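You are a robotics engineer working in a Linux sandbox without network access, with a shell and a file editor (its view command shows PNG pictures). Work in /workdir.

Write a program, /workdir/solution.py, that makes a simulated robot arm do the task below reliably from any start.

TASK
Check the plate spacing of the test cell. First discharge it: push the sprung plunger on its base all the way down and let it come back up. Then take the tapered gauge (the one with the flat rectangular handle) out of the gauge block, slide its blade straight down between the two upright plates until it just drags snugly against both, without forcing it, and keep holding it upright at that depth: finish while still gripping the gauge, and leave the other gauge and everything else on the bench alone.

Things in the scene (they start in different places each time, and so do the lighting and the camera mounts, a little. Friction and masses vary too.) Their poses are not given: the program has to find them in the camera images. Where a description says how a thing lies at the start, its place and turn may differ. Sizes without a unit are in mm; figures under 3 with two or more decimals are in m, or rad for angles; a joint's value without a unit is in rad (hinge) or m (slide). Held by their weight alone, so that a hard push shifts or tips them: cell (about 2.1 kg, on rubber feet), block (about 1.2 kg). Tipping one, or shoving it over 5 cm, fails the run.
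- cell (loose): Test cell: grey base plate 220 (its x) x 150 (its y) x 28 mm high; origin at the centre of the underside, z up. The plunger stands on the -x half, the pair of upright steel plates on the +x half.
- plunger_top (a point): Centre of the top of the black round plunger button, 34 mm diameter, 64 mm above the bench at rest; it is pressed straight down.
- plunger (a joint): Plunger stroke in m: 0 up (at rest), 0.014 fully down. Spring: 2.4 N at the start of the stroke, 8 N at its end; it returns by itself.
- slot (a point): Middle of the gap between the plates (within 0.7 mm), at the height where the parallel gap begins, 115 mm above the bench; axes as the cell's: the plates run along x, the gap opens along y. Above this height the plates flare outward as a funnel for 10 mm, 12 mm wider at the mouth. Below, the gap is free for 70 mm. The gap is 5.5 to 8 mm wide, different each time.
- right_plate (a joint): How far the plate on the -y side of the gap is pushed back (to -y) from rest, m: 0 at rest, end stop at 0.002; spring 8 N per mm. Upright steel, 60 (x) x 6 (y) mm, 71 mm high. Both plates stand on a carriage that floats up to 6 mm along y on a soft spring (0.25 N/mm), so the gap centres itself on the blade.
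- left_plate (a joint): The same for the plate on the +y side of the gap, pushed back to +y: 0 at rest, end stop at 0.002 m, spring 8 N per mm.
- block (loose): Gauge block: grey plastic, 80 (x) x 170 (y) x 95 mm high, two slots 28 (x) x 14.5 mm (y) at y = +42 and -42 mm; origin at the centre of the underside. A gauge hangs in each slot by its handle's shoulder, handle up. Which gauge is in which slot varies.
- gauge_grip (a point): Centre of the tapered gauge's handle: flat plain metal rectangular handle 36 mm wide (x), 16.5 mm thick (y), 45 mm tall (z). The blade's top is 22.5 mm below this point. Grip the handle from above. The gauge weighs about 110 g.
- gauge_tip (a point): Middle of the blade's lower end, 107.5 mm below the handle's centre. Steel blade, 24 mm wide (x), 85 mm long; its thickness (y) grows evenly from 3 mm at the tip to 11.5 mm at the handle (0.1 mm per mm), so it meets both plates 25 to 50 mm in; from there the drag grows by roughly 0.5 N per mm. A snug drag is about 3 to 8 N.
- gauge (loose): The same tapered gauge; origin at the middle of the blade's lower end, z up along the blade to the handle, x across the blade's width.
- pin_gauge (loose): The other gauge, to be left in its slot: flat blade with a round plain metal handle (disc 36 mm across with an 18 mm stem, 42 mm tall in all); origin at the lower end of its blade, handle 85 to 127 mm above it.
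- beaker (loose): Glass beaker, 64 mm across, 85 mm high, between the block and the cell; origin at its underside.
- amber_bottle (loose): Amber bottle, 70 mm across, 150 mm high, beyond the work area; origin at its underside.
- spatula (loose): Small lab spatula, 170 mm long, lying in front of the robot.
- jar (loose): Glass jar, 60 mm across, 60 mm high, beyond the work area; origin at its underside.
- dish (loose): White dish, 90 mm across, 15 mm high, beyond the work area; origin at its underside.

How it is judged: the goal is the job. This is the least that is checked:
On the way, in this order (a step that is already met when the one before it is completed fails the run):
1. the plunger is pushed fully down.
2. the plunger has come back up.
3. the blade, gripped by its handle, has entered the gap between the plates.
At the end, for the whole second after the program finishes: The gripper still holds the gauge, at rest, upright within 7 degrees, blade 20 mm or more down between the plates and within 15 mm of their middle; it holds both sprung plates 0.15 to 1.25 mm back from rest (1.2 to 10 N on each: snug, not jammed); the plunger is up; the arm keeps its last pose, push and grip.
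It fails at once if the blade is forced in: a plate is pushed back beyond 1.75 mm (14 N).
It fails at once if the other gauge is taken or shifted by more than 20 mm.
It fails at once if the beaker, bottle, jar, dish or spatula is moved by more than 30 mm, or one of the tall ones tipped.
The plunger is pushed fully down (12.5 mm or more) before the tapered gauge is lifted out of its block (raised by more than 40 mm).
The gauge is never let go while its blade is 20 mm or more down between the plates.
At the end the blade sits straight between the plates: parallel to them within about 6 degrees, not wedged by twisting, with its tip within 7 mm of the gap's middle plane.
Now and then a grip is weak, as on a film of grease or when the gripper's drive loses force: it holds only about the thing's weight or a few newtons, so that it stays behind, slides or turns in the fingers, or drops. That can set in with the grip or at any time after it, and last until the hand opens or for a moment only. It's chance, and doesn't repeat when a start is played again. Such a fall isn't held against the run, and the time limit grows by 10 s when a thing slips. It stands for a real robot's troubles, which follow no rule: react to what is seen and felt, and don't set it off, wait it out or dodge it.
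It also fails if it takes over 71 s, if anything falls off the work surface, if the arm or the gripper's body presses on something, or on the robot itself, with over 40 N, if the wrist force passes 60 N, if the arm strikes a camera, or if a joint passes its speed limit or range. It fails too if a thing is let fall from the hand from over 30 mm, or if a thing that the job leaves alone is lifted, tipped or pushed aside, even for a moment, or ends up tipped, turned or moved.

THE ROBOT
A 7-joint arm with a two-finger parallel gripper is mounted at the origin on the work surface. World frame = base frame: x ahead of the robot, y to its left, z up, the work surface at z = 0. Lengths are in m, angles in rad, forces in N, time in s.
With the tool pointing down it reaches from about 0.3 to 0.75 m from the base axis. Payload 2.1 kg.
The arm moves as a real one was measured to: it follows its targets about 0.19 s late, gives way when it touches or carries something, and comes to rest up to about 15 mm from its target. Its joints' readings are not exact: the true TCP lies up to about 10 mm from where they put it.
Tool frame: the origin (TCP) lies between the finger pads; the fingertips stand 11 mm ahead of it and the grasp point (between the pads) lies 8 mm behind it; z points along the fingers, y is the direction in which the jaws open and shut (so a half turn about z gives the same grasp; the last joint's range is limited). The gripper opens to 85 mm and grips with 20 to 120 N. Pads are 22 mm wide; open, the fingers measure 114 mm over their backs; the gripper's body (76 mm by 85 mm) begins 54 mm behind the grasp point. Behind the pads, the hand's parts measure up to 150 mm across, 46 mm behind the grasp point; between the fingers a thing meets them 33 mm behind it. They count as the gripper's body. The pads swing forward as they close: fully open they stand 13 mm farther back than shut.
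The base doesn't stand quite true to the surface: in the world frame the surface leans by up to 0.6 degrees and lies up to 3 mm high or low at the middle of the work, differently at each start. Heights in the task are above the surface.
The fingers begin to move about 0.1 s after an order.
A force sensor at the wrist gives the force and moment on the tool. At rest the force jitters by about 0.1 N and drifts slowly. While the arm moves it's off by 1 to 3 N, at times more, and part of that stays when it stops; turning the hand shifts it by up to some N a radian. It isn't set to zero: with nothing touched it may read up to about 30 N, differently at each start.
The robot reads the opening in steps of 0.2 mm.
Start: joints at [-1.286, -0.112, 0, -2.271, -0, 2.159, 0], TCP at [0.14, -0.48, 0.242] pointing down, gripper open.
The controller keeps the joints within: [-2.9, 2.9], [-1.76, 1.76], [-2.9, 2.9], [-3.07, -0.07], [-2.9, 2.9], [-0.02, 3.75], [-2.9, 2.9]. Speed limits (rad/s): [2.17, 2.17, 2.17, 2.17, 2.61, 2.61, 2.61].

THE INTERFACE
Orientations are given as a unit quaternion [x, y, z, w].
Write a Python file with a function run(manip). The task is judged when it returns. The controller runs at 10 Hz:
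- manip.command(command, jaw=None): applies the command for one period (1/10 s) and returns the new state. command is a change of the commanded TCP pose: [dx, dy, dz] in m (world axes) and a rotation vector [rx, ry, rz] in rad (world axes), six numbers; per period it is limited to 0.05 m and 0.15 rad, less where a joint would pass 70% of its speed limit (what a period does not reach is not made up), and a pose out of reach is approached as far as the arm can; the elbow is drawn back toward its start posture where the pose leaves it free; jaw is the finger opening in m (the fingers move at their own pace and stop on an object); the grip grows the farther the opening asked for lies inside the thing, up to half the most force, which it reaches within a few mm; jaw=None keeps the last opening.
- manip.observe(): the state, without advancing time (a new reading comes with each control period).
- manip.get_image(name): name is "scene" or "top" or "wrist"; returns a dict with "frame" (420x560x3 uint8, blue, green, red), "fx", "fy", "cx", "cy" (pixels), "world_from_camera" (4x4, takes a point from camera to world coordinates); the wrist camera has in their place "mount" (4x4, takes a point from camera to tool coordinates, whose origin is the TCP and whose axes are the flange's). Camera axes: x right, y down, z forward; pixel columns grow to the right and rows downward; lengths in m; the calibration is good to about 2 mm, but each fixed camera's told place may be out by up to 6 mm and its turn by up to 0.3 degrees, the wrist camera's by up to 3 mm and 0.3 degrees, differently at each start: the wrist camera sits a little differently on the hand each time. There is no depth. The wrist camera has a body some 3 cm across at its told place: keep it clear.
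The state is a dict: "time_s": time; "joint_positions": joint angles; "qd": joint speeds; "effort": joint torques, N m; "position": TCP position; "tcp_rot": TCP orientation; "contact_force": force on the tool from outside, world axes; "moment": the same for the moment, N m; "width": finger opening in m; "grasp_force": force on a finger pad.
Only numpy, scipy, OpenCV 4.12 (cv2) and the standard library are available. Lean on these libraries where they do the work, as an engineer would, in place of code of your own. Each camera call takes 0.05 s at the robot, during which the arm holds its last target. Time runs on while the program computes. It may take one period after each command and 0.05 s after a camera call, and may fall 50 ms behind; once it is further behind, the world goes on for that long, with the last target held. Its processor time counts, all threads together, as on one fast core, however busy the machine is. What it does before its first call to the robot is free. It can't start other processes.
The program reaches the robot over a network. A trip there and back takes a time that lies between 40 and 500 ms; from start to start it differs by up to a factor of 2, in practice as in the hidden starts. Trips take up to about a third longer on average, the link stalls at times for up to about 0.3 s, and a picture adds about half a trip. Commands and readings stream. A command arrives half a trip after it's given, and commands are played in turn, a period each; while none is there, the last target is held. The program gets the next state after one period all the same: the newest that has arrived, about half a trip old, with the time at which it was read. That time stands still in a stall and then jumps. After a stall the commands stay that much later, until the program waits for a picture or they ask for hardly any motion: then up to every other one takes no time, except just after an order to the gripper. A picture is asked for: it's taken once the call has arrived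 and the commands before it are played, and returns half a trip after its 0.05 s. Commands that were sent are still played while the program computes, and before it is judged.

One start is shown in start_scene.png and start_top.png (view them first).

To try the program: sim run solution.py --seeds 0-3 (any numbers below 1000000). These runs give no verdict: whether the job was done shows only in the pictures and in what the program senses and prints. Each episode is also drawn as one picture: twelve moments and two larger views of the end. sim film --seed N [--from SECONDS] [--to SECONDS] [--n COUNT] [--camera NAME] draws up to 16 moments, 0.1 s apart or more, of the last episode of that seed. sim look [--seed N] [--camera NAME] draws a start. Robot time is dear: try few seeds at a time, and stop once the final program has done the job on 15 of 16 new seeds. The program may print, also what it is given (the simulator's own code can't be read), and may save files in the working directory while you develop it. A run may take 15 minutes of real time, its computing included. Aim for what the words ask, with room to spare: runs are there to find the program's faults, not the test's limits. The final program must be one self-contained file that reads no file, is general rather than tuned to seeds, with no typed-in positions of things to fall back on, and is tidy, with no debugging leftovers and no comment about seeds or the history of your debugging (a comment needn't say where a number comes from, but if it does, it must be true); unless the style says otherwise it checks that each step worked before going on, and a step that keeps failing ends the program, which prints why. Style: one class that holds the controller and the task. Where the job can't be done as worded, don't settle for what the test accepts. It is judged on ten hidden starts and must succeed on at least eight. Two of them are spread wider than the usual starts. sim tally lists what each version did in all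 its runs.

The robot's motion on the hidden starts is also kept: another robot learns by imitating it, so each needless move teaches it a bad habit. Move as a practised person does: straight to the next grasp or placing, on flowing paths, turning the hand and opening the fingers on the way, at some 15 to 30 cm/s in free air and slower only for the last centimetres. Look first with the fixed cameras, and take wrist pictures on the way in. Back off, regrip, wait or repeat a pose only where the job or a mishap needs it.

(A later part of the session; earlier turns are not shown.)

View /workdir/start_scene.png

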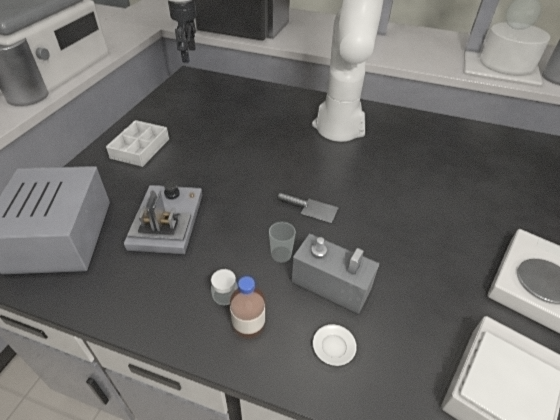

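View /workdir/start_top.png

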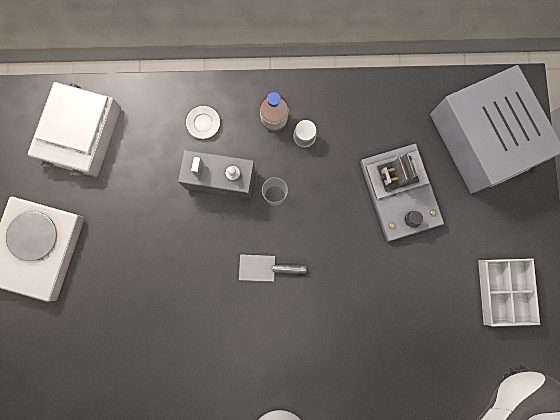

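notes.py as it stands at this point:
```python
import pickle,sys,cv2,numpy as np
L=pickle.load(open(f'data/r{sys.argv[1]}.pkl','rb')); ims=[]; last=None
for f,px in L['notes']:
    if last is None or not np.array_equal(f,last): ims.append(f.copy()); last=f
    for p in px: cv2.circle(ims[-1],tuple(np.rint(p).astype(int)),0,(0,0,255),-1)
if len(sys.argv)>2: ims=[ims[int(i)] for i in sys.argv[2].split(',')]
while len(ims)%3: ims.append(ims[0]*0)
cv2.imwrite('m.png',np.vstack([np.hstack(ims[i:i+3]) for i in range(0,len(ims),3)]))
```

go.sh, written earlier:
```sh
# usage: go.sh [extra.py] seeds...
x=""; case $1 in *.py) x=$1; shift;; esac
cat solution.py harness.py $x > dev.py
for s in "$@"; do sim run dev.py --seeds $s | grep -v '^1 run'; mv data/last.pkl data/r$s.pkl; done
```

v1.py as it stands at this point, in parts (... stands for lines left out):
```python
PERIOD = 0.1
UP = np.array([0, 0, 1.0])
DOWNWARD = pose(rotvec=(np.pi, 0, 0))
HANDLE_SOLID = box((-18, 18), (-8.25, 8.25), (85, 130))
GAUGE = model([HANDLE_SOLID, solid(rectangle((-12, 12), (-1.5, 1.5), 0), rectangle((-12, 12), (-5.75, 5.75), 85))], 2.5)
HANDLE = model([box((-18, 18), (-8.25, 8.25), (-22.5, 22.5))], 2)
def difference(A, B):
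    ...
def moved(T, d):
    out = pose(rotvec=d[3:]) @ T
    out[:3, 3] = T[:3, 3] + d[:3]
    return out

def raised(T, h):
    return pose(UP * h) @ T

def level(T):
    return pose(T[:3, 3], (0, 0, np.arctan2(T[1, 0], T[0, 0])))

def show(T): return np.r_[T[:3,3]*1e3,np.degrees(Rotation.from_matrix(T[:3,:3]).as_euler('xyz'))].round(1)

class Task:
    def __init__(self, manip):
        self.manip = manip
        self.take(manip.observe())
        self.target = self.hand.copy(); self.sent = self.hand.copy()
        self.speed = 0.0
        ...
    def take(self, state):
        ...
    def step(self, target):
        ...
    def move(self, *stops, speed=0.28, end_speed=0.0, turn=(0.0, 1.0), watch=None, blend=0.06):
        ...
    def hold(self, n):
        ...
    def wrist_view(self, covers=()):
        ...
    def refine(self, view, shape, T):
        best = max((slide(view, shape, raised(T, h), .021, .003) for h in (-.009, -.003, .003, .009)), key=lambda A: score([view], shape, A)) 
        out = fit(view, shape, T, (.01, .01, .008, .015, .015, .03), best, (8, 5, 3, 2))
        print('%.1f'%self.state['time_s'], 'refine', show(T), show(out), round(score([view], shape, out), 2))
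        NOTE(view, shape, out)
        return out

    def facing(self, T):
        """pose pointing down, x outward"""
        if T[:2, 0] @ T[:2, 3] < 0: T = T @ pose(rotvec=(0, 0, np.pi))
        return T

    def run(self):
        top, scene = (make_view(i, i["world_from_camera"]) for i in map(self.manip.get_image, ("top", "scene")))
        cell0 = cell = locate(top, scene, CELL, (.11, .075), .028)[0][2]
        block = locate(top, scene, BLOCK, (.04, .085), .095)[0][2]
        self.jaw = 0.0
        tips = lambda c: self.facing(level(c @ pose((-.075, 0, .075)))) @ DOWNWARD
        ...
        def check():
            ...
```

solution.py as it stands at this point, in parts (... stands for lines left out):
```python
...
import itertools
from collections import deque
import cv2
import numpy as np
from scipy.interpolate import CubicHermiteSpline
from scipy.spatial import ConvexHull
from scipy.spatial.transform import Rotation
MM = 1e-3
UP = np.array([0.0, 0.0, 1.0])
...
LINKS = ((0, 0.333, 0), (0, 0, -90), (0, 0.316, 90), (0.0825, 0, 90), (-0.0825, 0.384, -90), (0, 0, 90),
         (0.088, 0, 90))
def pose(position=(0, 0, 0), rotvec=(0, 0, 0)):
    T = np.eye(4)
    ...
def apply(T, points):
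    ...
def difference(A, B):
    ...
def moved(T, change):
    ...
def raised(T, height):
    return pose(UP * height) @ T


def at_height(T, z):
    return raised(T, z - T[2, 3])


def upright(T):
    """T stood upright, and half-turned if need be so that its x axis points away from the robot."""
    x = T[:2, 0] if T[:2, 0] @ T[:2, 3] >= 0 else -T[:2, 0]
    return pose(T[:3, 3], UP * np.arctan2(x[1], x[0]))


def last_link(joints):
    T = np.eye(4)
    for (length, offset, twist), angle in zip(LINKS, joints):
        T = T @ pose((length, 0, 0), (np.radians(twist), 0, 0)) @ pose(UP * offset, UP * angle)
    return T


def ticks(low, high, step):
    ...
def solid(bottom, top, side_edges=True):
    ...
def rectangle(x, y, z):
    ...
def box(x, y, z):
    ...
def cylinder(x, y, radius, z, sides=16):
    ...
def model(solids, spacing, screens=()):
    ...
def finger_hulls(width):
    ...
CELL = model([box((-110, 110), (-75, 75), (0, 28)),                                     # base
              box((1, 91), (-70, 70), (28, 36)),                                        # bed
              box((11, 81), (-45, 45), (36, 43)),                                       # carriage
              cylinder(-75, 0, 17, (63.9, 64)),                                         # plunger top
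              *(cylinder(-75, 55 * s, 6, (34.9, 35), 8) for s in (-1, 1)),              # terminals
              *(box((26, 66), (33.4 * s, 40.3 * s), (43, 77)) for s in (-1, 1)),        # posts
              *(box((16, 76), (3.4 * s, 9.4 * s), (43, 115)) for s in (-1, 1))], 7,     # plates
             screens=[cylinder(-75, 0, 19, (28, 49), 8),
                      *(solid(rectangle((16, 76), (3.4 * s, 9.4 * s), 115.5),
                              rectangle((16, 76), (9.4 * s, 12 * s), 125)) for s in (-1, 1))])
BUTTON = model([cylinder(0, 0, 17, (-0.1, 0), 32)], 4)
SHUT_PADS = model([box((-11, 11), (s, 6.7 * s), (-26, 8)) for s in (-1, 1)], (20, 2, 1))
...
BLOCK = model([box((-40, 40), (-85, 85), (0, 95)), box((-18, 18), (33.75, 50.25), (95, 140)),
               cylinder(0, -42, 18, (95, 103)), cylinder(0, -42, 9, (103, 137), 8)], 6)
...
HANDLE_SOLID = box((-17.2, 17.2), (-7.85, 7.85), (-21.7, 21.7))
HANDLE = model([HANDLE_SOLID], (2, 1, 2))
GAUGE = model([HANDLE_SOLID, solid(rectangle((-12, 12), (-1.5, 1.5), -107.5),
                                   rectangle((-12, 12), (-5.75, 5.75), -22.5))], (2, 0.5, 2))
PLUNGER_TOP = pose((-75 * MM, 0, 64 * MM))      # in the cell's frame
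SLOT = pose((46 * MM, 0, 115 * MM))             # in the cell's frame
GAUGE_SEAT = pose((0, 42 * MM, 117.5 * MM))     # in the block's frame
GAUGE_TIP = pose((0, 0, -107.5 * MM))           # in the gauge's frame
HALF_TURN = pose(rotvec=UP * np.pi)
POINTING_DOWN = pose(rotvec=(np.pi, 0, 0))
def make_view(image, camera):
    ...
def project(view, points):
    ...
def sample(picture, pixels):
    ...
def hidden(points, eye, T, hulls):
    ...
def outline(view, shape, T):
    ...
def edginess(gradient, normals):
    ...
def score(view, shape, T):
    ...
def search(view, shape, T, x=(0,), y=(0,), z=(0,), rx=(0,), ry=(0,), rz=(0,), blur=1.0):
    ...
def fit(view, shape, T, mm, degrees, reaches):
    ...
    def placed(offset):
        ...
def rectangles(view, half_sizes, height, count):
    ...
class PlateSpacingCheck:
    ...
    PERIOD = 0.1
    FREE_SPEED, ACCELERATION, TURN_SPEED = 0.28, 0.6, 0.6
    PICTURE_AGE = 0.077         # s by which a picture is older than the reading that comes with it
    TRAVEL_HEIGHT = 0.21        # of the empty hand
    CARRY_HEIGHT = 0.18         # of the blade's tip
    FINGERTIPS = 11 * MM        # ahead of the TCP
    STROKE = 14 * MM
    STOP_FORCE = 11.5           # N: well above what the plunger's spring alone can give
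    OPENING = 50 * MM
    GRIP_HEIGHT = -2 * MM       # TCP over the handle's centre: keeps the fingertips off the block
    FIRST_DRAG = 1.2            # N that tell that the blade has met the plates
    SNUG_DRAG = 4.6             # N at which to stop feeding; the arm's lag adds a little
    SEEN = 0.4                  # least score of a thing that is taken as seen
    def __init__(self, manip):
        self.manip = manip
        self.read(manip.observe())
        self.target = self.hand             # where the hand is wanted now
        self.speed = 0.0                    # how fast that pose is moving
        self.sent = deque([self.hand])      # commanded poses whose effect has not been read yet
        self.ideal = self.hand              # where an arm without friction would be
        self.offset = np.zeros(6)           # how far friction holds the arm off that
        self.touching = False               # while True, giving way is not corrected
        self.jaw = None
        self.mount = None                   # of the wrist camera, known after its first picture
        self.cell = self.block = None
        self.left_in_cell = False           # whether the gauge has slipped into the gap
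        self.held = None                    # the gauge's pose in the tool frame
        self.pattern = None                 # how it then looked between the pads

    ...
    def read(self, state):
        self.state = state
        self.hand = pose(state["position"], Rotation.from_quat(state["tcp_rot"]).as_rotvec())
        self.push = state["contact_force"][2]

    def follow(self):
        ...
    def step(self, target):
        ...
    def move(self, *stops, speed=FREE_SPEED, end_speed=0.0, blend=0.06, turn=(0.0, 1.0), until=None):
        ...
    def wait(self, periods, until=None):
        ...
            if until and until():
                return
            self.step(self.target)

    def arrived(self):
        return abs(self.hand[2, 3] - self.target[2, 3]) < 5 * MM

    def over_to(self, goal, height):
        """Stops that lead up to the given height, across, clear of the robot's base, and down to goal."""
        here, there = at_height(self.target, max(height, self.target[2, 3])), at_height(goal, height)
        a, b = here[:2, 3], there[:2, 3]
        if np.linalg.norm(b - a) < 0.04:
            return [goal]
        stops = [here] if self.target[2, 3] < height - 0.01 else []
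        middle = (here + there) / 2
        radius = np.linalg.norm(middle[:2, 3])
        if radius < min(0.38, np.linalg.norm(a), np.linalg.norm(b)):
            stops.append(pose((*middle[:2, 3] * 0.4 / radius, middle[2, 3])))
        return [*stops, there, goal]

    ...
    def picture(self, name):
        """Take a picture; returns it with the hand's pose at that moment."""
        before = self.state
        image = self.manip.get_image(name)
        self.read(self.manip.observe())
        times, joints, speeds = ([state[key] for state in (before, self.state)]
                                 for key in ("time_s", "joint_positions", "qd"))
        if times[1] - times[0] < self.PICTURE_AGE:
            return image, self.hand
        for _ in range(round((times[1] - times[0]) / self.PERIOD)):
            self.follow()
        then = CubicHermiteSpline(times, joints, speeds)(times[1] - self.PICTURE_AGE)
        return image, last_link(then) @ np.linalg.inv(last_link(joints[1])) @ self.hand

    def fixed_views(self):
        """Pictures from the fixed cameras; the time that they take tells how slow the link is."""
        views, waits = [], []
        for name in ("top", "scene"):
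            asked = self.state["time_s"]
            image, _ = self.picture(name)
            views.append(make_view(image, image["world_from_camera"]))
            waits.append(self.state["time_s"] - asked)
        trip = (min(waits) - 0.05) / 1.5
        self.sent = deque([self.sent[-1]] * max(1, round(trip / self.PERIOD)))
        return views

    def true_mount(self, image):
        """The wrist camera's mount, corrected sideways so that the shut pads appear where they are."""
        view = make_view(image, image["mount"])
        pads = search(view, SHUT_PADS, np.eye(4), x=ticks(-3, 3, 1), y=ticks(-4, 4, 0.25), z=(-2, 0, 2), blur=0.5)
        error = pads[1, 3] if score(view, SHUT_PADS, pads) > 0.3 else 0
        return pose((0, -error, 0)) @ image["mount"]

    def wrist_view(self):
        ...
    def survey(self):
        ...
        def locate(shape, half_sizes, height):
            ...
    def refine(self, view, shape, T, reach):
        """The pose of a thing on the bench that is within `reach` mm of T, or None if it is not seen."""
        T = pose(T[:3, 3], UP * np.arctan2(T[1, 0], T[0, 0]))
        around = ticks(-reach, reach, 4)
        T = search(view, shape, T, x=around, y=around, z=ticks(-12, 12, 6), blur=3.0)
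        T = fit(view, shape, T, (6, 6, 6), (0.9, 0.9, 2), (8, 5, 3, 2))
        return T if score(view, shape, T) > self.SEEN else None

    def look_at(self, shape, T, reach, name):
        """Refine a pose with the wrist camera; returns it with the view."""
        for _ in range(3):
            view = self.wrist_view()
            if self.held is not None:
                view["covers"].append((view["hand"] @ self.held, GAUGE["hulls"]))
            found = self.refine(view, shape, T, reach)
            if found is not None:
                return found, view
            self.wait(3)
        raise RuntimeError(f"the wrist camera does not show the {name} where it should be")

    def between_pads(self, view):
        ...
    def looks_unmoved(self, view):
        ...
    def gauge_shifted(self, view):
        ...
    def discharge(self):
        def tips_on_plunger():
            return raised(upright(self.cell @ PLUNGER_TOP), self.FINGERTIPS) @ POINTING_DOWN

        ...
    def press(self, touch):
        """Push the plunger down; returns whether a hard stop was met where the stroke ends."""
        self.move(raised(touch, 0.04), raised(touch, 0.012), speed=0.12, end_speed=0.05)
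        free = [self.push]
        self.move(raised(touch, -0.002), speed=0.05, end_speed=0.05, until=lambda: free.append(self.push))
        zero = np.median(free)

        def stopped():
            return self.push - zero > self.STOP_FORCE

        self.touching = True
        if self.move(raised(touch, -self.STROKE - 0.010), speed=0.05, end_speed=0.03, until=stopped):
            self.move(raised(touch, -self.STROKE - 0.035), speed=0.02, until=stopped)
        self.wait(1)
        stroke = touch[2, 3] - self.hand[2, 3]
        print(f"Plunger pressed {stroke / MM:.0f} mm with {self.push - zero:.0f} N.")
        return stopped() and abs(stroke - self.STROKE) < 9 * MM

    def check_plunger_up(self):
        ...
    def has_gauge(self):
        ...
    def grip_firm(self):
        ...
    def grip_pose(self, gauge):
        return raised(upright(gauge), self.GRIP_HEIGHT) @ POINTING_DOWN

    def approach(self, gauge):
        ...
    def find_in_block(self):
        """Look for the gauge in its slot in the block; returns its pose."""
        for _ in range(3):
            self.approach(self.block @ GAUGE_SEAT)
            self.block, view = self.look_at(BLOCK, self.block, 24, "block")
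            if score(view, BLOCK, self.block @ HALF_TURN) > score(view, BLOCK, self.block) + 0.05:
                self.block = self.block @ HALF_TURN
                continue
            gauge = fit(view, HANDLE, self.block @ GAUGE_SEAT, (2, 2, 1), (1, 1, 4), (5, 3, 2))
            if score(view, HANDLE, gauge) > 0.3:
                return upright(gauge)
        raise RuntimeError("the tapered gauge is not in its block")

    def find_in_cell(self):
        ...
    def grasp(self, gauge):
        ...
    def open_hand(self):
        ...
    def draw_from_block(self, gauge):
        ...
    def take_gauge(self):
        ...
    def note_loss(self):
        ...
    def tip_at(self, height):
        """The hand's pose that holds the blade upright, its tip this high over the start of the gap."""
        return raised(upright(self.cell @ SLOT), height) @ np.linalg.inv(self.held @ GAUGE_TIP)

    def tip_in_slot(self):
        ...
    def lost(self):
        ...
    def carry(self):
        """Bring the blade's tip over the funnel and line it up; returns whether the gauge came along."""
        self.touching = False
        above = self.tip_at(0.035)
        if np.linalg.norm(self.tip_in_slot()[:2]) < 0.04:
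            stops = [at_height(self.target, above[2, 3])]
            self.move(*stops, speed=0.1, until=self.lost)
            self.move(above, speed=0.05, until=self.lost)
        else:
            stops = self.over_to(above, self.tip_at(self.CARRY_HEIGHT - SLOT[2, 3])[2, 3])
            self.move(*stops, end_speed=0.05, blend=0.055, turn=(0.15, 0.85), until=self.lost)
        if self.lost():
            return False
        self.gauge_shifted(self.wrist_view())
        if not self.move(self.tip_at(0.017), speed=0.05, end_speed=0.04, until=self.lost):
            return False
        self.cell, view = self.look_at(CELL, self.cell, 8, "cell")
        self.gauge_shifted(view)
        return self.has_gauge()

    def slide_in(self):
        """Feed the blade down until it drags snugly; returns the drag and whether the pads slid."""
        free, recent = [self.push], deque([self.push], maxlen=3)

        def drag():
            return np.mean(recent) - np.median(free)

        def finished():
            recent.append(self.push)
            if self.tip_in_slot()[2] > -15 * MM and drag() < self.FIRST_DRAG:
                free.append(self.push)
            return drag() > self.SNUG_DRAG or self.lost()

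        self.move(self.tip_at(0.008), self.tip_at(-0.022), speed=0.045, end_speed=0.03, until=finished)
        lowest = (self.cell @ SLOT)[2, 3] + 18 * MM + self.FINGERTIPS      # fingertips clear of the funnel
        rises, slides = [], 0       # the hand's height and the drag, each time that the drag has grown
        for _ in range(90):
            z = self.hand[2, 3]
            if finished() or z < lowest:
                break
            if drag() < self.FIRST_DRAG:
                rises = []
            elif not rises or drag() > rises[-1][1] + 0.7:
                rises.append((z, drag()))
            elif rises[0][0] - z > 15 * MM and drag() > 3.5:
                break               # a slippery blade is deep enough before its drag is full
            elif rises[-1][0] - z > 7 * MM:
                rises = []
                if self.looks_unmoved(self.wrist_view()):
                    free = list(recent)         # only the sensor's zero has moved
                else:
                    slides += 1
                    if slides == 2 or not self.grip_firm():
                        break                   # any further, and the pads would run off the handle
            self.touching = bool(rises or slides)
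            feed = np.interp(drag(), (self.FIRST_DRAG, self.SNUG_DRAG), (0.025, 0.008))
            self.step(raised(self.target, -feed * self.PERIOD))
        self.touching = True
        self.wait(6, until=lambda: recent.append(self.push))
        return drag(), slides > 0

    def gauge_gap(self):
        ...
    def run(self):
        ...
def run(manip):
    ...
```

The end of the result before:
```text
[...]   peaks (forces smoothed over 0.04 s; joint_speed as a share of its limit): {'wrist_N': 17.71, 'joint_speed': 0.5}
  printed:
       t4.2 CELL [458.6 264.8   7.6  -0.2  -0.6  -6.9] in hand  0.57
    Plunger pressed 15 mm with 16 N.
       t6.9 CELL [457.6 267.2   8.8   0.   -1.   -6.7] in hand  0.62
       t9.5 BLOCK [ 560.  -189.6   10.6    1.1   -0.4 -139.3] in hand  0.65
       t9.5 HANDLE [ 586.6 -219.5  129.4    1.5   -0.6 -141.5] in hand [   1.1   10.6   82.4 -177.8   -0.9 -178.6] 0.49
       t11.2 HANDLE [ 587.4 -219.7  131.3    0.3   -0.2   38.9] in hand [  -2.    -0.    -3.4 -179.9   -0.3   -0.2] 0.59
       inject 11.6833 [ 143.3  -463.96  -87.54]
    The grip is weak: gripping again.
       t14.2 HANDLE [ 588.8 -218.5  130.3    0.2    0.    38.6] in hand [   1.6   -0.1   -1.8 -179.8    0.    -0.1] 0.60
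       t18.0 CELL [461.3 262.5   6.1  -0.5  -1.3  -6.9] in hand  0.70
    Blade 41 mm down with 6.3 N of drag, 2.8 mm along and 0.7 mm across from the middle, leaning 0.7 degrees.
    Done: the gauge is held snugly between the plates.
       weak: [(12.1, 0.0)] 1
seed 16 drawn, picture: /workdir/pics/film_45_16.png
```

```bash
cd /workdir; cat > inj.py <<'E'
_g=PlateSpacingCheck.grasp; _s=PlateSpacingCheck.gauge_shifted; _k=[0]
def _grasp(t,g):
    ok=_g(t,g)
    if ok and not _k[0]:
        _k[0]=1; h=t.held; t.open_hand(); t.move(raised(t.target,.014)@pose(rotvec=(0,np.radians(8),0)),speed=.03); t.wait(5); t.jaw=0.; t.wait(7); t.held=h
    return ok
def _sh(t,v):
    if _k[0]==1: _k[0]=2; return False
    return _s(t,v)
PlateSpacingCheck.grasp=_grasp; PlateSpacingCheck.gauge_shifted=_sh
E
sh go.sh inj.py 17; python3 notes.py 17; cat > inj.py <<'E'
# emulate 0.4 s more round trip: readings are 4 periods late, pictures take 5 periods longer
_c0=_M.command; _g0=_M.get_image; _q=deque(maxlen=5)
def _c(s,c,jaw=None):
    _q.append(_c0(s,c,jaw)); return _q[0]
def _g(s,n):
    for i in range(5): s.m.command(np.zeros(6))
    im=_g0(s,n); _q.clear(); _q.append(s.m.observe()); return im
_M.command=_c; _M.get_image=_g
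E
sh go.sh inj.py 18
```

View /workdir/m.png

```text
seed 17: ran (20.72 s, 0.41 s of it while the program computed)
  peaks (forces smoothed over 0.04 s; joint_speed as a share of its limit): {'wrist_N': 16.79, 'joint_speed': 0.28}
  printed:
       t3.1 CELL [ 554.3 -253.1    9.7   -0.4   -2.    -6. ] in hand  0.73
    Plunger pressed 17 mm with 16 N.
       t6.1 CELL [ 554.3 -250.8   28.4   -0.3   -1.9   -6. ] in hand  0.72
       t8.3 BLOCK [ 492.7  238.4   11.6    0.5    1.9 -168.5] in hand  0.64
       t8.3 HANDLE [ 497.2  197.6  130.    -0.1    1.2 -167.4] in hand [  14.6   -2.4  101.7 -179.6   -1.1  179.6] 0.63
       t9.9 HANDLE [498.1 198.9 125.9  -0.1   0.2  12.7] in hand [ -0.   -0.2   1.6 179.9  -0.2  -0. ] 0.61
       t15.3 GAUGE [ 591.6 -256.4  260.5   -0.4    7.4   -6.3] in hand [ -0.2  -0.4  19.8 179.7  -7.    0. ] 0.45
    The gauge has shifted in the fingers, its tip by 22 mm.
       t15.6 CELL [ 553.7 -255.8    6.4   -1.1   -0.9   -6.2] in hand  0.74
    Blade 58 mm down with 5.6 N of drag, 2.5 mm along and 2.3 mm across from the middle, leaning 0.8 degrees.
    Done: the gauge is held snugly between the plates.
       weak: [] 0
seed 17 drawn, picture: /workdir/pics/film_46_17.png
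seed 18: ran (25.32 s, 0.37 s of it while the program computed)
  peaks (forces smoothed over 0.04 s; joint_speed as a share of its limit): {'wrist_N': 23.59, 'joint_speed': 0.53}
  printed:
       t5.7 CELL [539.  163.1   9.6   0.   -1.4 -19. ] in hand  0.67
    Plunger pressed 16 mm with 15 N.
       t9.7 CELL [539.1 163.6   7.8   0.4  -1.6 -18.9] in hand  0.70
       t12.0 BLOCK [ 534.6 -165.    12.3   -1.2   -1.    16.7] in hand  0.66
       t12.0 HANDLE [ 519.6 -123.7  129.5   -1.2   -0.9   15.2] in hand [  1.1   7.4  69.3 178.4   2.5   1.3] 0.50
       t15.0 HANDLE [ 521.7 -122.7  125.7    0.4   -0.    15. ] in hand [   1.1    0.2    2.9 -179.9   -0.2   -0.1] 0.62
       t19.6 CELL [540.2 159.4   8.1  -0.4  -1.7 -19.2] in hand  0.71
    Blade 61 mm down with 7.9 N of drag, 4.0 mm along and 1.1 mm across from the middle, leaning 0.9 degrees.
    Done: the gauge is held snugly between the plates.
       weak: [(13.9, 39.5)] 1
seed 18 drawn, picture: /workdir/pics/film_47_18.png
```

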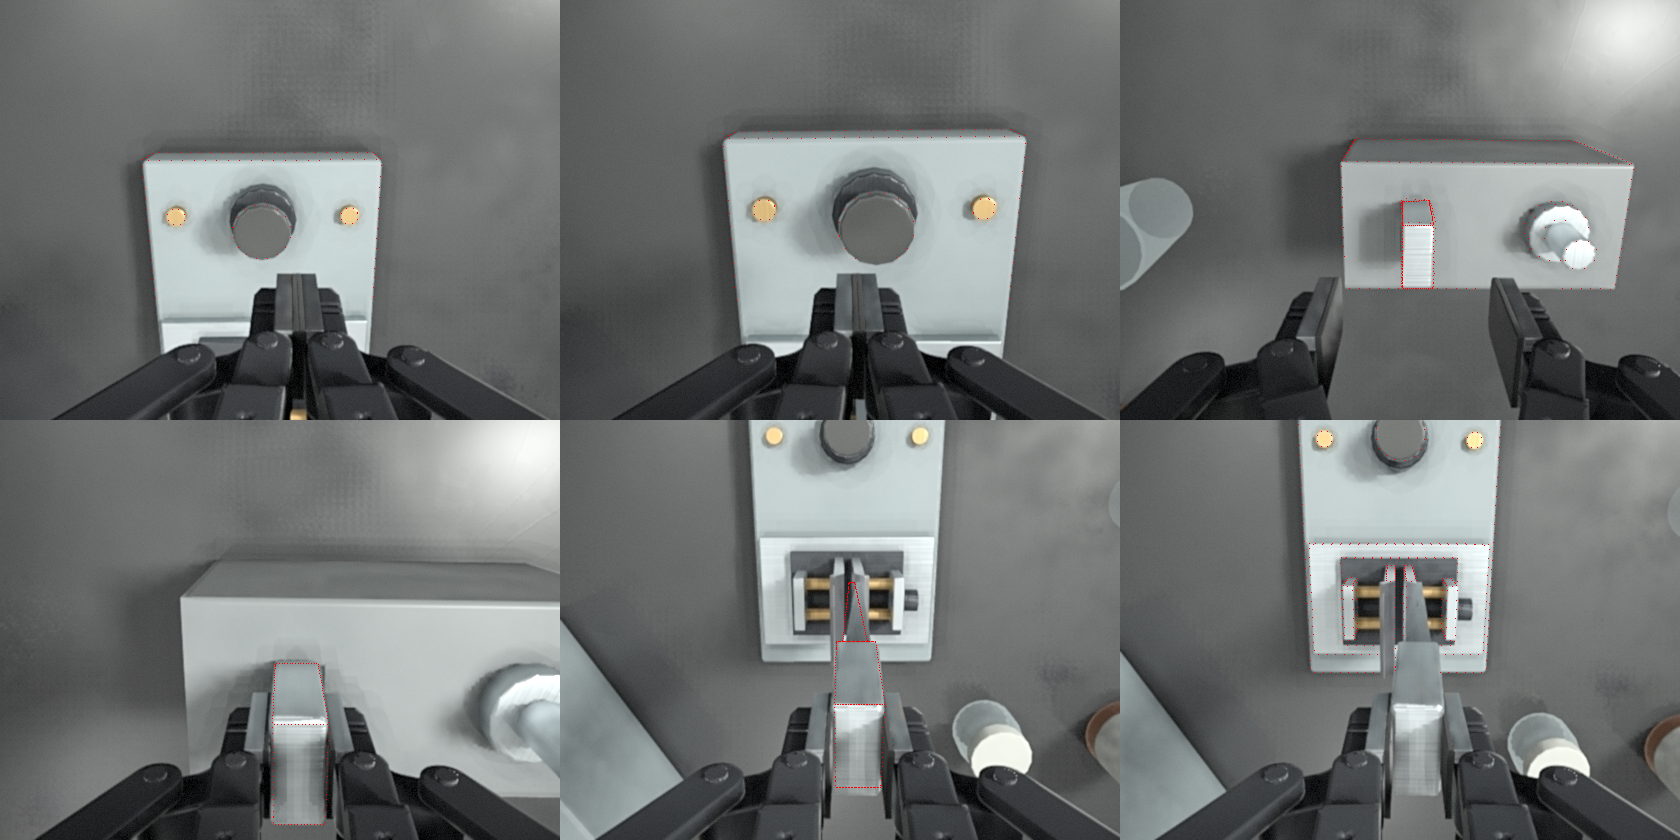

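```bash
cd /workdir; python3 -c "
import pickle
for sd in (1,2,3,4,5,6,7,8,9,11,12,13,14,15,16,17,22):
    P=pickle.load(open(f'data/r{sd}.pkl','rb'))['pics']; print(sd,[round((p[3]['time_s']-p[2]['time_s'])*1e3) for p in P])
"
```

```text
1 [108, 142, 150, 142, 150, 142, 133, 142, 142]
2 [92, 117, 117, 117, 117, 108, 117, 117, 192]
3 [117, 125, 142, 142, 133, 142, 133, 133, 142]
4 [92, 117, 117, 300, 117, 117, 125, 117, 125]
5 [100, 117, 192, 133, 125, 133, 133, 133, 125, 208]
6 [108, 142, 358, 142, 133, 142, 142, 292, 133, 283]
7 [92, 125, 133, 125, 133, 125, 308, 133, 117, 117]
8 [108, 125, 342, 133, 133, 133, 317, 133, 250, 133, 242]
9 [92, 125, 125, 117, 117, 133, 125, 108, 117]
11 [92, 117, 117, 117, 117, 117, 117, 125, 108]
12 [92, 117, 117, 125, 125, 117, 117, 117, 117, 117, 117]
13 [100, 117, 125, 200, 108, 125, 117, 117, 125, 117, 117, 117, 125, 183]
14 [100, 117, 108, 117, 133, 117, 117, 125, 125, 125, 125]
15 [100, 117, 117, 117, 333, 117, 117]
16 [117, 142, 133, 142, 142, 142, 150, 133, 133, 142, 142, 142]
17 [92, 117, 108, 233, 117, 117, 117, 158, 117, 117]
22 [108, 150, 142, 308, 142, 133, 133, 133, 133]
```

```bash
cd /workdir; python3 - <<'E'
s=open('solution.py').read()
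def rep(a,b,n=1):
    global s
    assert s.count(a)==n,(a,s.count(a))
    s=s.replace(a,b)
a=s.index('def upright(T)'); b=s.index('def last_link')
s=s[:a]+'''def level(T):
    """T without its lean."""
    return pose(T[:3, 3], UP * np.arctan2(T[1, 0], T[0, 0]))


'''+s[b:]
rep("return upright(gauge)","return level(gauge)")
s=s.replace("upright(self.cell","self.facing(self.cell").replace("raised(upright(gauge)","raised(self.facing(gauge)")
rep('''    def over_to(self''','''    def facing(self, T):
        """T levelled, and half-turned if that suits the wrist: x away from the base, or as the hand is now."""
        preferred = T[:2, 3] / np.linalg.norm(T[:2, 3]) + 0.3 * self.target[:2, 0]
        return level(T if T[:2, 0] @ preferred >= 0 else T @ HALF_TURN)

    def over_to(self''')
rep('''        T = pose(T[:3, 3], UP * np.arctan2(T[1, 0], T[0, 0]))
        around = ticks(-reach, reach, 4)
        T = search(view, shape, T, x''','''        around = ticks(-reach, reach, 4)
        T = search(view, shape, level(T), x''')
a=s.index('    def fixed_views'); b=s.index('    def true_mount')
s=s[:a]+'''    def fixed_views(self):
        """Pictures from the fixed cameras; the time that they take tells how slow the link is."""
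        images = [self.picture(name)[0] for name in ("top", "scene")]
        trip = (min(self.picture_times) - 0.05) / 1.5
        self.sent = deque([self.sent[-1]] * max(1, round(trip / self.PERIOD)))
        return [make_view(image, image["world_from_camera"]) for image in images]

'''+s[b:]
rep('''        if times[1] - times[0] < self.PICTURE_AGE:
            return image, self.hand
        for _ in range(round((times[1] - times[0]) / self.PERIOD)):
''','''        spent = times[1] - times[0]
        self.picture_times.append(spent)
        if spent < self.PICTURE_AGE:
            return image, self.hand
        for _ in range(round(spent / self.PERIOD)):
''')
rep('''        self.jaw = None
''','''        self.jaw = None
        self.picture_times = []             # how long each picture took to come
''')
rep('''            view = self.wrist_view()
            if self.held is not None:''','''            view = self.wrist_view()
            if self.picture_times[-1] > min(self.picture_times) + 0.06:
                view = self.wrist_view()        # the link stalled, so the picture's age is unknown
            if self.held is not None:''')
rep('''        free = [self.push]
        self.move(raised(touch, -0.002), speed=0.05, end_speed=0.05, until=lambda: free.append(self.push))
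        zero = np.median(free)
''','''        self.move(raised(touch, -0.002), speed=0.05, end_speed=0.05)
        zero = np.median(self.pushes[-4:])
''')
rep('''        self.push = state["contact_force"][2]
''','''        self.push = state["contact_force"][2]
        self.pushes.append(self.push)
''')
rep('''        self.manip = manip
''','''        self.manip = manip
        self.pushes = []                    # every reading of the upward force on the tool
''')
rep('''free, recent = [self.push], deque([self.push], maxlen=3)''','free = [self.push]')
rep("np.mean(recent)","np.mean(self.pushes[-3:])")
rep("            recent.append(self.push)\n","")
rep("free = list(recent)         #","free = self.pushes[-3:]     #")
rep("self.wait(6, until=lambda: recent.append(self.push))","self.wait(6)")
rep('''            stops = [at_height(self.target, above[2, 3])]
            self.move(*stops, speed=0.1, until=self.lost)
            self.move(above, speed=0.05, until=self.lost)
''','''            # Already in the gap or on its mouth: straight out first.
            if self.move(at_height(self.target, above[2, 3]), speed=0.1, until=self.lost):
                self.move(above, speed=0.05, until=self.lost)
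''')
open('solution.py','w').write(s)
E
sed -n '/^class Plate/,$p' solution.py; awk 'length>118' solution.py
```

```text
class PlateSpacingCheck:
    """The arm's controller and the task. A step that keeps failing raises RuntimeError."""

    PERIOD = 0.1
    FREE_SPEED, ACCELERATION, TURN_SPEED = 0.28, 0.6, 0.6
    PICTURE_AGE = 0.077         # s by which a picture is older than the reading that comes with it
    TRAVEL_HEIGHT = 0.21        # of the empty hand
    CARRY_HEIGHT = 0.18         # of the blade's tip
    FINGERTIPS = 11 * MM        # ahead of the TCP
    STROKE = 14 * MM
    STOP_FORCE = 11.5           # N: well above what the plunger's spring alone can give
    OPENING = 50 * MM
    GRIP_HEIGHT = -2 * MM       # TCP over the handle's centre: keeps the fingertips off the block
    FIRST_DRAG = 1.2            # N that tell that the blade has met the plates
    SNUG_DRAG = 4.6             # N at which to stop feeding; the arm's lag adds a little
    SEEN = 0.4                  # least score of a thing that is taken as seen

    def __init__(self, manip):
        self.manip = manip
        self.pushes = []                    # every reading of the upward force on the tool
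        self.read(manip.observe())
        self.target = self.hand             # where the hand is wanted now
        self.speed = 0.0                    # how fast that pose is moving
        self.sent = deque([self.hand])      # commanded poses whose effect has not been read yet
        self.ideal = self.hand              # where an arm without friction would be
        self.offset = np.zeros(6)           # how far friction holds the arm off that
        self.touching = False               # while True, giving way is not corrected
        self.jaw = None
        self.picture_times = []             # how long each picture took to come
        self.mount = None                   # of the wrist camera, known after its first picture
        self.cell = self.block = None
        self.left_in_cell = False           # whether the gauge has slipped into the gap
        self.held = None                    # the gauge's pose in the tool frame
        self.pattern = None                 # how it then looked between the pads

    # ------------------------------------------------------------ control

    def read(self, state):
        self.state = state
        self.hand = pose(state["position"], Rotation.from_quat(state["tcp_rot"]).as_rotvec())
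        self.push = state["contact_force"][2]
        self.pushes.append(self.push)

    def follow(self):
        """Advance the ideal arm by one period; returns its velocity."""
        change = 0.45 * difference(self.sent[0], self.ideal)
        self.ideal = moved(self.ideal, change)
        return change / self.PERIOD

    def step(self, target):
        """Command one period, and learn from the new reading how far the arm is off its target."""
        self.speed = np.linalg.norm(target[:3, 3] - self.target[:3, 3]) / self.PERIOD
        self.target = target
        command, before = moved(target, -self.offset), self.state["time_s"]
        velocity = self.follow()
        self.read(self.manip.command(difference(command, self.sent[-1]), self.jaw))
        self.sent.append(command)
        self.sent.popleft()
        if self.touching or self.state["time_s"] - before < 0.8 * self.PERIOD:
            return
        error = difference(self.hand, self.ideal) - self.offset
        for e, v, slow in zip(np.split(error, 2), np.split(velocity, 2), (0.02, 0.05)):
            e -= v * (e @ v) / (v @ v + slow ** 2)      # an error along the motion is only lag
        gain = 0.4 / (1 + (np.linalg.norm(velocity[:3]) / 0.15) ** 2)
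        most = np.repeat([0.025, 0.06], 3)
        self.offset = np.clip(self.offset + gain * error, -most, most)

    def move(self, *stops, speed=FREE_SPEED, end_speed=0.0, blend=0.06, turn=(0.0, 1.0), until=None):
        """Run past the stops on a rounded path to the last one, turning over the given part of the way.

        Returns False if `until()` ended the move early.
        """
        corners = [T[:3, 3] for T in (self.target, *stops)]
        path, u = [corners[0]], np.linspace(0, 1, 16)[:, None]
        for a, b, c in zip(corners, corners[1:], corners[2:]):
            p, q = (b + (n - b) * min(0.5, blend / (np.linalg.norm(n - b) + 1e-9)) for n in (a, c))
            path += list((1 - u) ** 2 * p + 2 * u * (1 - u) * b + u ** 2 * q)
        path = np.array([*path, corners[-1]])
        along = np.r_[0, np.cumsum(np.linalg.norm(np.diff(path, axis=0), axis=1))]
        start, spin, length = self.target, difference(stops[-1], self.target)[3:], max(along[-1], 1e-4)
        speed = min(speed, self.TURN_SPEED * length * (turn[1] - turn[0]) / (np.linalg.norm(spin) + 1e-9))
        done, v, dv = 0.0, self.speed, self.ACCELERATION * self.PERIOD
        while length - done > end_speed * self.PERIOD / 2:
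            braking = np.sqrt((end_speed + dv / 2) ** 2 + 2 * self.ACCELERATION * (length - done)) - dv
            v = min(v + dv, speed, max(braking, end_speed, 0.02))
            done = min(length, done + v * self.PERIOD)
            share = np.interp(done / length, turn, (0, 1))
            T = pose(rotvec=spin * share ** 2 * (3 - 2 * share)) @ start
            T[:3, 3] = [np.interp(done, along, axis) for axis in path.T]
            self.step(T)
            if until and until():
                return False
        return True

    def wait(self, periods, until=None):
        for _ in range(periods):
            if until and until():
                return
            self.step(self.target)

    def arrived(self):
        return abs(self.hand[2, 3] - self.target[2, 3]) < 5 * MM

    def facing(self, T):
        """T levelled, and half-turned if that suits the wrist: x away from the base, or as the hand is now."""
        preferred = T[:2, 3] / np.linalg.norm(T[:2, 3]) + 0.3 * self.target[:2, 0]
        return level(T if T[:2, 0] @ preferred >= 0 else T @ HALF_TURN)

    def over_to(self, goal, height):
        """Stops that lead up to the given height, across, clear of the robot's base, and down to goal."""
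        here, there = at_height(self.target, max(height, self.target[2, 3])), at_height(goal, height)
        a, b = here[:2, 3], there[:2, 3]
        if np.linalg.norm(b - a) < 0.04:
            return [goal]
        stops = [here] if self.target[2, 3] < height - 0.01 else []
        middle = (here + there) / 2
        radius = np.linalg.norm(middle[:2, 3])
        if radius < min(0.38, np.linalg.norm(a), np.linalg.norm(b)):
            stops.append(pose((*middle[:2, 3] * 0.4 / radius, middle[2, 3])))
        return [*stops, there, goal]

    # ------------------------------------------------------------ seeing

    def picture(self, name):
        """Take a picture; returns it with the hand's pose at that moment."""
        before = self.state
        image = self.manip.get_image(name)
        self.read(self.manip.observe())
        times, joints, speeds = ([state[key] for state in (before, self.state)]
                                 for key in ("time_s", "joint_positions", "qd"))
        spent = times[1] - times[0]
        self.picture_times.append(spent)
        if spent < self.PICTURE_AGE:
            return image, self.hand
        for _ in range(round(spent / self.PERIOD)):
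            self.follow()
        then = CubicHermiteSpline(times, joints, speeds)(times[1] - self.PICTURE_AGE)
        return image, last_link(then) @ np.linalg.inv(last_link(joints[1])) @ self.hand

    def fixed_views(self):
        """Pictures from the fixed cameras; the time that they take tells how slow the link is."""
        images = [self.picture(name)[0] for name in ("top", "scene")]
        trip = (min(self.picture_times) - 0.05) / 1.5
        self.sent = deque([self.sent[-1]] * max(1, round(trip / self.PERIOD)))
        return [make_view(image, image["world_from_camera"]) for image in images]

    def true_mount(self, image):
        """The wrist camera's mount, corrected sideways so that the shut pads appear where they are."""
        view = make_view(image, image["mount"])
        pads = search(view, SHUT_PADS, np.eye(4), x=ticks(-3, 3, 1), y=ticks(-4, 4, 0.25), z=(-2, 0, 2), blur=0.5)
        error = pads[1, 3] if score(view, SHUT_PADS, pads) > 0.3 else 0
        return pose((0, -error, 0)) @ image["mount"]

    def wrist_view(self):
        image, hand = self.picture("wrist")
        if self.mount is None:
            self.mount = self.true_mount(image)
        view = make_view(image, hand @ self.mount)
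        view["hand"] = hand
        view["covers"].append((hand, finger_hulls(self.state["width"])))
        return view

    def survey(self):
        """Find the cell and the block, and which way round each stands, with the fixed cameras."""
        def locate(shape, half_sizes, height):
            rated = []
            for spot, turn in itertools.product(rectangles(top, half_sizes, height, 4), (np.eye(4), HALF_TURN)):
                T = fit(top, shape, spot @ turn, (5, 5, 1), (0.1, 0.1, 3), (2, 2))
                aside = search(scene, shape, T, x=ticks(-14, 14, 2), y=ticks(-14, 14, 2), blur=0.5)
                rated.append(((score(top, shape, T) + score(scene, shape, aside)) / 2, T))
            rating, T = max(rated, key=lambda pair: pair[0])
            return T if rating > self.SEEN else None

        for _ in range(3):
            top, scene = self.fixed_views()
            self.cell = locate(CELL, (0.110, 0.075), 0.028)
            self.block = locate(BLOCK, (0.040, 0.085), 0.095)
            if self.cell is not None and self.block is not None:
                return
        raise RuntimeError("the fixed cameras do not show both the cell and the block")

    def refine(self, view, shape, T, reach):
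        """The pose of a thing on the bench that is within `reach` mm of T, or None if it is not seen."""
        around = ticks(-reach, reach, 4)
        T = search(view, shape, level(T), x=around, y=around, z=ticks(-12, 12, 6), blur=3.0)
        T = fit(view, shape, T, (6, 6, 6), (0.9, 0.9, 2), (8, 5, 3, 2))
        return T if score(view, shape, T) > self.SEEN else None

    def look_at(self, shape, T, reach, name):
        """Refine a pose with the wrist camera; returns it with the view."""
        for _ in range(3):
            view = self.wrist_view()
            if self.picture_times[-1] > min(self.picture_times) + 0.06:
                view = self.wrist_view()        # the link stalled, so the picture's age is unknown
            if self.held is not None:
                view["covers"].append((view["hand"] @ self.held, GAUGE["hulls"]))
            found = self.refine(view, shape, T, reach)
            if found is not None:
                return found, view
            self.wait(3)
        raise RuntimeError(f"the wrist camera does not show the {name} where it should be")

    def between_pads(self, view):
        """The pattern of cross edges down the strip of the picture that lies between the pads."""
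        u, v = np.rint(project(view, view["hand"][:3, 3])).astype(int)
        return np.tanh(view["gradient"][v - 45:, u - 16:u + 16, 1].mean(1, keepdims=True))

    def looks_unmoved(self, view):
        margin = 15
        match = cv2.matchTemplate(self.between_pads(view), self.pattern[margin:-margin], cv2.TM_CCOEFF_NORMED)
        return abs(match.argmax() - margin) <= 3 and match.max() > 0.3

    def gauge_shifted(self, view):
        """See whether the gauge has slid or turned between the pads; if so, note how it is held now."""
        if self.lost() or self.looks_unmoved(view):
            return False
        view, before = dict(view, covers=[]), view["hand"] @ self.held
        now = search(view, GAUGE, before, z=ticks(-40, 40, 1), ry=ticks(-12, 12, 1))
        now = fit(view, GAUGE, now, (1, 1, 2), (0.3, 1, 0.3), (3, 2))
        if score(view, GAUGE, now) < score(view, GAUGE, before) + 0.1:
            return False
        self.held, self.pattern = np.linalg.inv(view["hand"]) @ now, self.between_pads(view)
        shift = np.linalg.norm(difference(now @ GAUGE_TIP, before @ GAUGE_TIP)[:3])
        print(f"The gauge has shifted in the fingers, its tip by {shift / MM:.0f} mm.")
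        return shift > 5 * MM

    # ------------------------------------------------------------ discharging the cell

    def discharge(self):
        def tips_on_plunger():
            return raised(self.facing(self.cell @ PLUNGER_TOP), self.FINGERTIPS) @ POINTING_DOWN

        self.jaw = 0.0
        above = raised(tips_on_plunger(), 0.08)
        self.move(*self.over_to(above, self.TRAVEL_HEIGHT + 0.02), end_speed=0.1, blend=0.15, turn=(0, 0.9))
        rough = self.cell
        self.cell, _ = self.look_at(CELL, rough, 28, "cell")
        self.block = moved(self.block, difference(self.cell, rough) * (1, 1, 1, 0, 0, 0))
        for _ in range(3):
            touch = tips_on_plunger()
            bottomed = self.press(touch)
            self.move(raised(touch, 0.015), speed=0.15, end_speed=0.15)
            self.touching = False
            self.move(raised(touch, 0.085), speed=0.18, end_speed=0.15)
            if bottomed:
                self.jaw = self.OPENING
                self.check_plunger_up()
                return
            self.cell, _ = self.look_at(CELL, self.cell, 16, "cell")
        raise RuntimeError("the plunger did not go down to its stop")

    def press(self, touch):
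        """Push the plunger down; returns whether a hard stop was met where the stroke ends."""
        self.move(raised(touch, 0.04), raised(touch, 0.012), speed=0.12, end_speed=0.05)
        self.move(raised(touch, -0.002), speed=0.05, end_speed=0.05)
        zero = np.median(self.pushes[-4:])

        def stopped():
            return self.push - zero > self.STOP_FORCE

        self.touching = True
        if self.move(raised(touch, -self.STROKE - 0.010), speed=0.05, end_speed=0.03, until=stopped):
            self.move(raised(touch, -self.STROKE - 0.035), speed=0.02, until=stopped)
        self.wait(1)
        stroke = touch[2, 3] - self.hand[2, 3]
        print(f"Plunger pressed {stroke / MM:.0f} mm with {self.push - zero:.0f} N.")
        return stopped() and abs(stroke - self.STROKE) < 9 * MM

    def check_plunger_up(self):
        for _ in range(4):
            cell, view = self.look_at(CELL, self.cell, 8, "cell")
            rest = cell @ PLUNGER_TOP
            button = search(view, BUTTON, rest, x=(-1, 0, 1), y=(-1, 0, 1), z=ticks(-14, 2, 1), blur=0.5)
            if rest[2, 3] - button[2, 3] < 0.6 * self.STROKE:
                return
            self.wait(4)
        raise RuntimeError("the plunger did not come back up")

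    # ------------------------------------------------------------ taking the gauge

    def has_gauge(self):
        return self.state["width"] > 11 * MM

    def grip_firm(self):
        return self.has_gauge() and self.state["grasp_force"] > 20

    def grip_pose(self, gauge):
        return raised(self.facing(gauge), self.GRIP_HEIGHT) @ POINTING_DOWN

    def approach(self, gauge):
        """Bring the open hand in over a standing gauge, as far as the place to look from."""
        self.jaw, self.held, self.touching = self.OPENING, None, False
        above = raised(self.grip_pose(gauge), 0.075)
        self.move(*self.over_to(above, above[2, 3] + 0.055), end_speed=0.08, blend=0.07, turn=(0.05, 0.85))

    def find_in_block(self):
        """Look for the gauge in its slot in the block; returns its pose."""
        for _ in range(3):
            self.approach(self.block @ GAUGE_SEAT)
            self.block, view = self.look_at(BLOCK, self.block, 24, "block")
            if score(view, BLOCK, self.block @ HALF_TURN) > score(view, BLOCK, self.block) + 0.05:
                self.block = self.block @ HALF_TURN
                continue
            gauge = fit(view, HANDLE, self.block @ GAUGE_SEAT, (2, 2, 1), (1, 1, 4), (5, 3, 2))
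            if score(view, HANDLE, gauge) > 0.3:
                return level(gauge)
        raise RuntimeError("the tapered gauge is not in its block")

    def find_in_cell(self):
        """Look for the gauge standing between the plates; returns its pose."""
        standing = SLOT @ pose(UP * -0.035) @ np.linalg.inv(GAUGE_TIP)
        self.approach(self.cell @ standing)
        for _ in range(3):
            self.wait(4, until=self.arrived)
            self.cell, view = self.look_at(CELL, self.cell, 12, "cell")
            gauge = search(view, HANDLE, self.cell @ standing, x=ticks(-24, 24, 2), y=ticks(-4, 4, 2),
                           z=ticks(-36, 12, 4), ry=(-7, 0, 7), blur=1.5)
            gauge = fit(view, GAUGE, gauge, (3, 2, 4), (1.5, 4, 1), (5, 3, 2))
            if score(view, HANDLE, gauge) > 0.48:
                return gauge
        raise RuntimeError("the gauge has fallen and does not stand between the plates")

    def grasp(self, gauge):
        """Go down on the handle and close; returns whether the fingers hold it firmly."""
        grip, zero = self.grip_pose(gauge), self.push
        stops = [raised(grip, 0.04), grip] if self.target[2, 3] > grip[2, 3] + 0.05 else [grip]
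        if not self.move(*stops, speed=0.09, turn=(0, 0.6), until=lambda: self.push - zero > 9):
            return False
        self.wait(8, until=self.arrived)
        self.jaw, self.touching = 0.0, True
        self.wait(14, until=self.grip_firm)
        if not self.grip_firm():
            self.open_hand()
            return False
        # Leave from where the hand really is, so as not to lever on the gauge.
        self.offset = self.offset + difference(self.hand, self.target)
        self.target, self.touching = self.hand, False
        view = dict(self.wrist_view(), covers=[])
        hand = view["hand"]
        lean = np.arcsin(gauge[:3, 2] @ hand[:3, 0])
        gauge = hand @ POINTING_DOWN @ pose(UP * (gauge[2, 3] - hand[2, 3]), (0, lean, 0))
        gauge = search(view, HANDLE, gauge, x=ticks(-8, 8, 1), y=ticks(-3, 3, 1), z=ticks(-4, 4, 1))
        self.held = np.linalg.inv(hand) @ fit(view, HANDLE, gauge, (3, 2, 2), (0.3, 0.3, 0.3), (3, 2))
        self.pattern = self.between_pads(view)
        return True

    def open_hand(self):
        self.jaw, self.held = self.OPENING, None
        self.wait(12, until=lambda: self.state["width"] > self.OPENING - 10 * MM)
        self.touching = False

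    def draw_from_block(self, gauge):
        """Grip the gauge and start it out of its slot; if it slips, set it back and grip it again."""
        for _ in range(2):
            if not self.grasp(gauge):
                return False
            start, zero = self.target, self.push
            self.move(raised(start, 0.075), speed=0.16, end_speed=0.16, until=lambda: not self.grip_firm())
            if self.grip_firm() and not self.gauge_shifted(self.wrist_view()) and self.grip_firm():
                return True
            print("The grip is weak: gripping again.")
            self.speed = 0.0
            if self.has_gauge():
                self.move(start, speed=0.1, until=lambda: not self.has_gauge() or self.push - zero > 6)
                self.wait(4, until=lambda: self.arrived() or not self.has_gauge())
            self.open_hand()
        return False

    def take_gauge(self):
        """Take the gauge from where it stands; returns whether it is now in the hand."""
        return self.grasp(self.find_in_cell()) if self.left_in_cell else self.draw_from_block(self.find_in_block())

    def note_loss(self):
        """The gauge has left the fingers: it can be taken again if it has dropped upright into a slot."""
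        print("The gauge has slipped out of the fingers.")
        to_gap, to_seat = (np.linalg.norm(T[:2, 3] - self.hand[:2, 3])
                           for T in (self.cell @ SLOT, self.block @ GAUGE_SEAT))
        if min(to_gap, to_seat) > 0.025:
            raise RuntimeError("the gauge fell on the way, and its handle can no longer be gripped from above")
        self.left_in_cell = to_gap < to_seat
        self.open_hand()

    # ------------------------------------------------------------ gauging the gap

    def tip_at(self, height):
        """The hand's pose that holds the blade upright, its tip this high over the start of the gap."""
        return raised(self.facing(self.cell @ SLOT), height) @ np.linalg.inv(self.held @ GAUGE_TIP)

    def tip_in_slot(self):
        """Where the blade's tip is, in the slot's frame."""
        return (np.linalg.inv(self.facing(self.cell @ SLOT)) @ self.hand @ self.held @ GAUGE_TIP)[:3, 3]

    def lost(self):
        return not self.has_gauge()

    def carry(self):
        """Bring the blade's tip over the funnel and line it up; returns whether the gauge came along."""
        self.touching = False
        above = self.tip_at(0.035)
        if np.linalg.norm(self.tip_in_slot()[:2]) < 0.04:
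            # Already in the gap or on its mouth: straight out first.
            if self.move(at_height(self.target, above[2, 3]), speed=0.1, until=self.lost):
                self.move(above, speed=0.05, until=self.lost)
        else:
            stops = self.over_to(above, self.tip_at(self.CARRY_HEIGHT - SLOT[2, 3])[2, 3])
            self.move(*stops, end_speed=0.05, blend=0.055, turn=(0.15, 0.85), until=self.lost)
        if self.lost():
            return False
        self.gauge_shifted(self.wrist_view())
        if not self.move(self.tip_at(0.017), speed=0.05, end_speed=0.04, until=self.lost):
            return False
        self.cell, view = self.look_at(CELL, self.cell, 8, "cell")
        self.gauge_shifted(view)
        return self.has_gauge()

    def slide_in(self):
        """Feed the blade down until it drags snugly; returns the drag and whether the pads slid."""
        free = [self.push]

        def drag():
            return np.mean(self.pushes[-3:]) - np.median(free)

        def finished():
            if self.tip_in_slot()[2] > -15 * MM and drag() < self.FIRST_DRAG:
                free.append(self.push)
            return drag() > self.SNUG_DRAG or self.lost()

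        self.move(self.tip_at(0.008), self.tip_at(-0.022), speed=0.045, end_speed=0.03, until=finished)
        lowest = (self.cell @ SLOT)[2, 3] + 18 * MM + self.FINGERTIPS      # fingertips clear of the funnel
        rises, slides = [], 0       # the hand's height and the drag, each time that the drag has grown
        for _ in range(90):
            z = self.hand[2, 3]
            if finished() or z < lowest:
                break
            if drag() < self.FIRST_DRAG:
                rises = []
            elif not rises or drag() > rises[-1][1] + 0.7:
                rises.append((z, drag()))
            elif rises[0][0] - z > 15 * MM and drag() > 3.5:
                break               # a slippery blade is deep enough before its drag is full
            elif rises[-1][0] - z > 7 * MM:
                rises = []
                if self.looks_unmoved(self.wrist_view()):
                    free = self.pushes[-3:]     # only the sensor's zero has moved
                else:
                    slides += 1
                    if slides == 2 or not self.grip_firm():
                        break                   # any further, and the pads would run off the handle
            self.touching = bool(rises or slides)
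            feed = np.interp(drag(), (self.FIRST_DRAG, self.SNUG_DRAG), (0.025, 0.008))
            self.step(raised(self.target, -feed * self.PERIOD))
        self.touching = True
        self.wait(6)
        return drag(), slides > 0

    def gauge_gap(self):
        """Insert the gauge that is in the hand; returns whether it now sits snugly in the gap."""
        if not self.carry():
            return False
        drag, slid = self.slide_in()
        self.gauge_shifted(self.wrist_view())
        if self.lost():
            return False
        along, across, height = self.tip_in_slot() / MM
        lean = np.degrees(np.arccos(min(1, (self.hand @ self.held)[2, 2])))
        print(f"Blade {-height:.0f} mm down with {drag:.1f} N of drag, {along:.1f} mm along and "
              f"{across:.1f} mm across from the middle, leaning {lean:.1f} degrees.")
        if height < -22 and 3 <= drag <= 8.5 and abs(along) < 13 and abs(across) < 6 and lean < 6:
            return True
        if height < -15 and (slid or not self.grip_firm()):
            raise RuntimeError("the grip is too weak to seat the blade better, and it may not be let go in the gap")
        return False

    def run(self):
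        self.survey()
        self.discharge()
        for _ in range(5):
            if self.held is None and not self.take_gauge():
                continue
            if self.gauge_gap():
                return
            if self.lost():
                self.note_loss()
        raise RuntimeError("the gauge could not be set snugly between the plates")


def run(manip):
    try:
        PlateSpacingCheck(manip).run()
        print("Done: the gauge is held snugly between the plates.")
    except RuntimeError as reason:
        print(f"Stopped: {reason}.")
```

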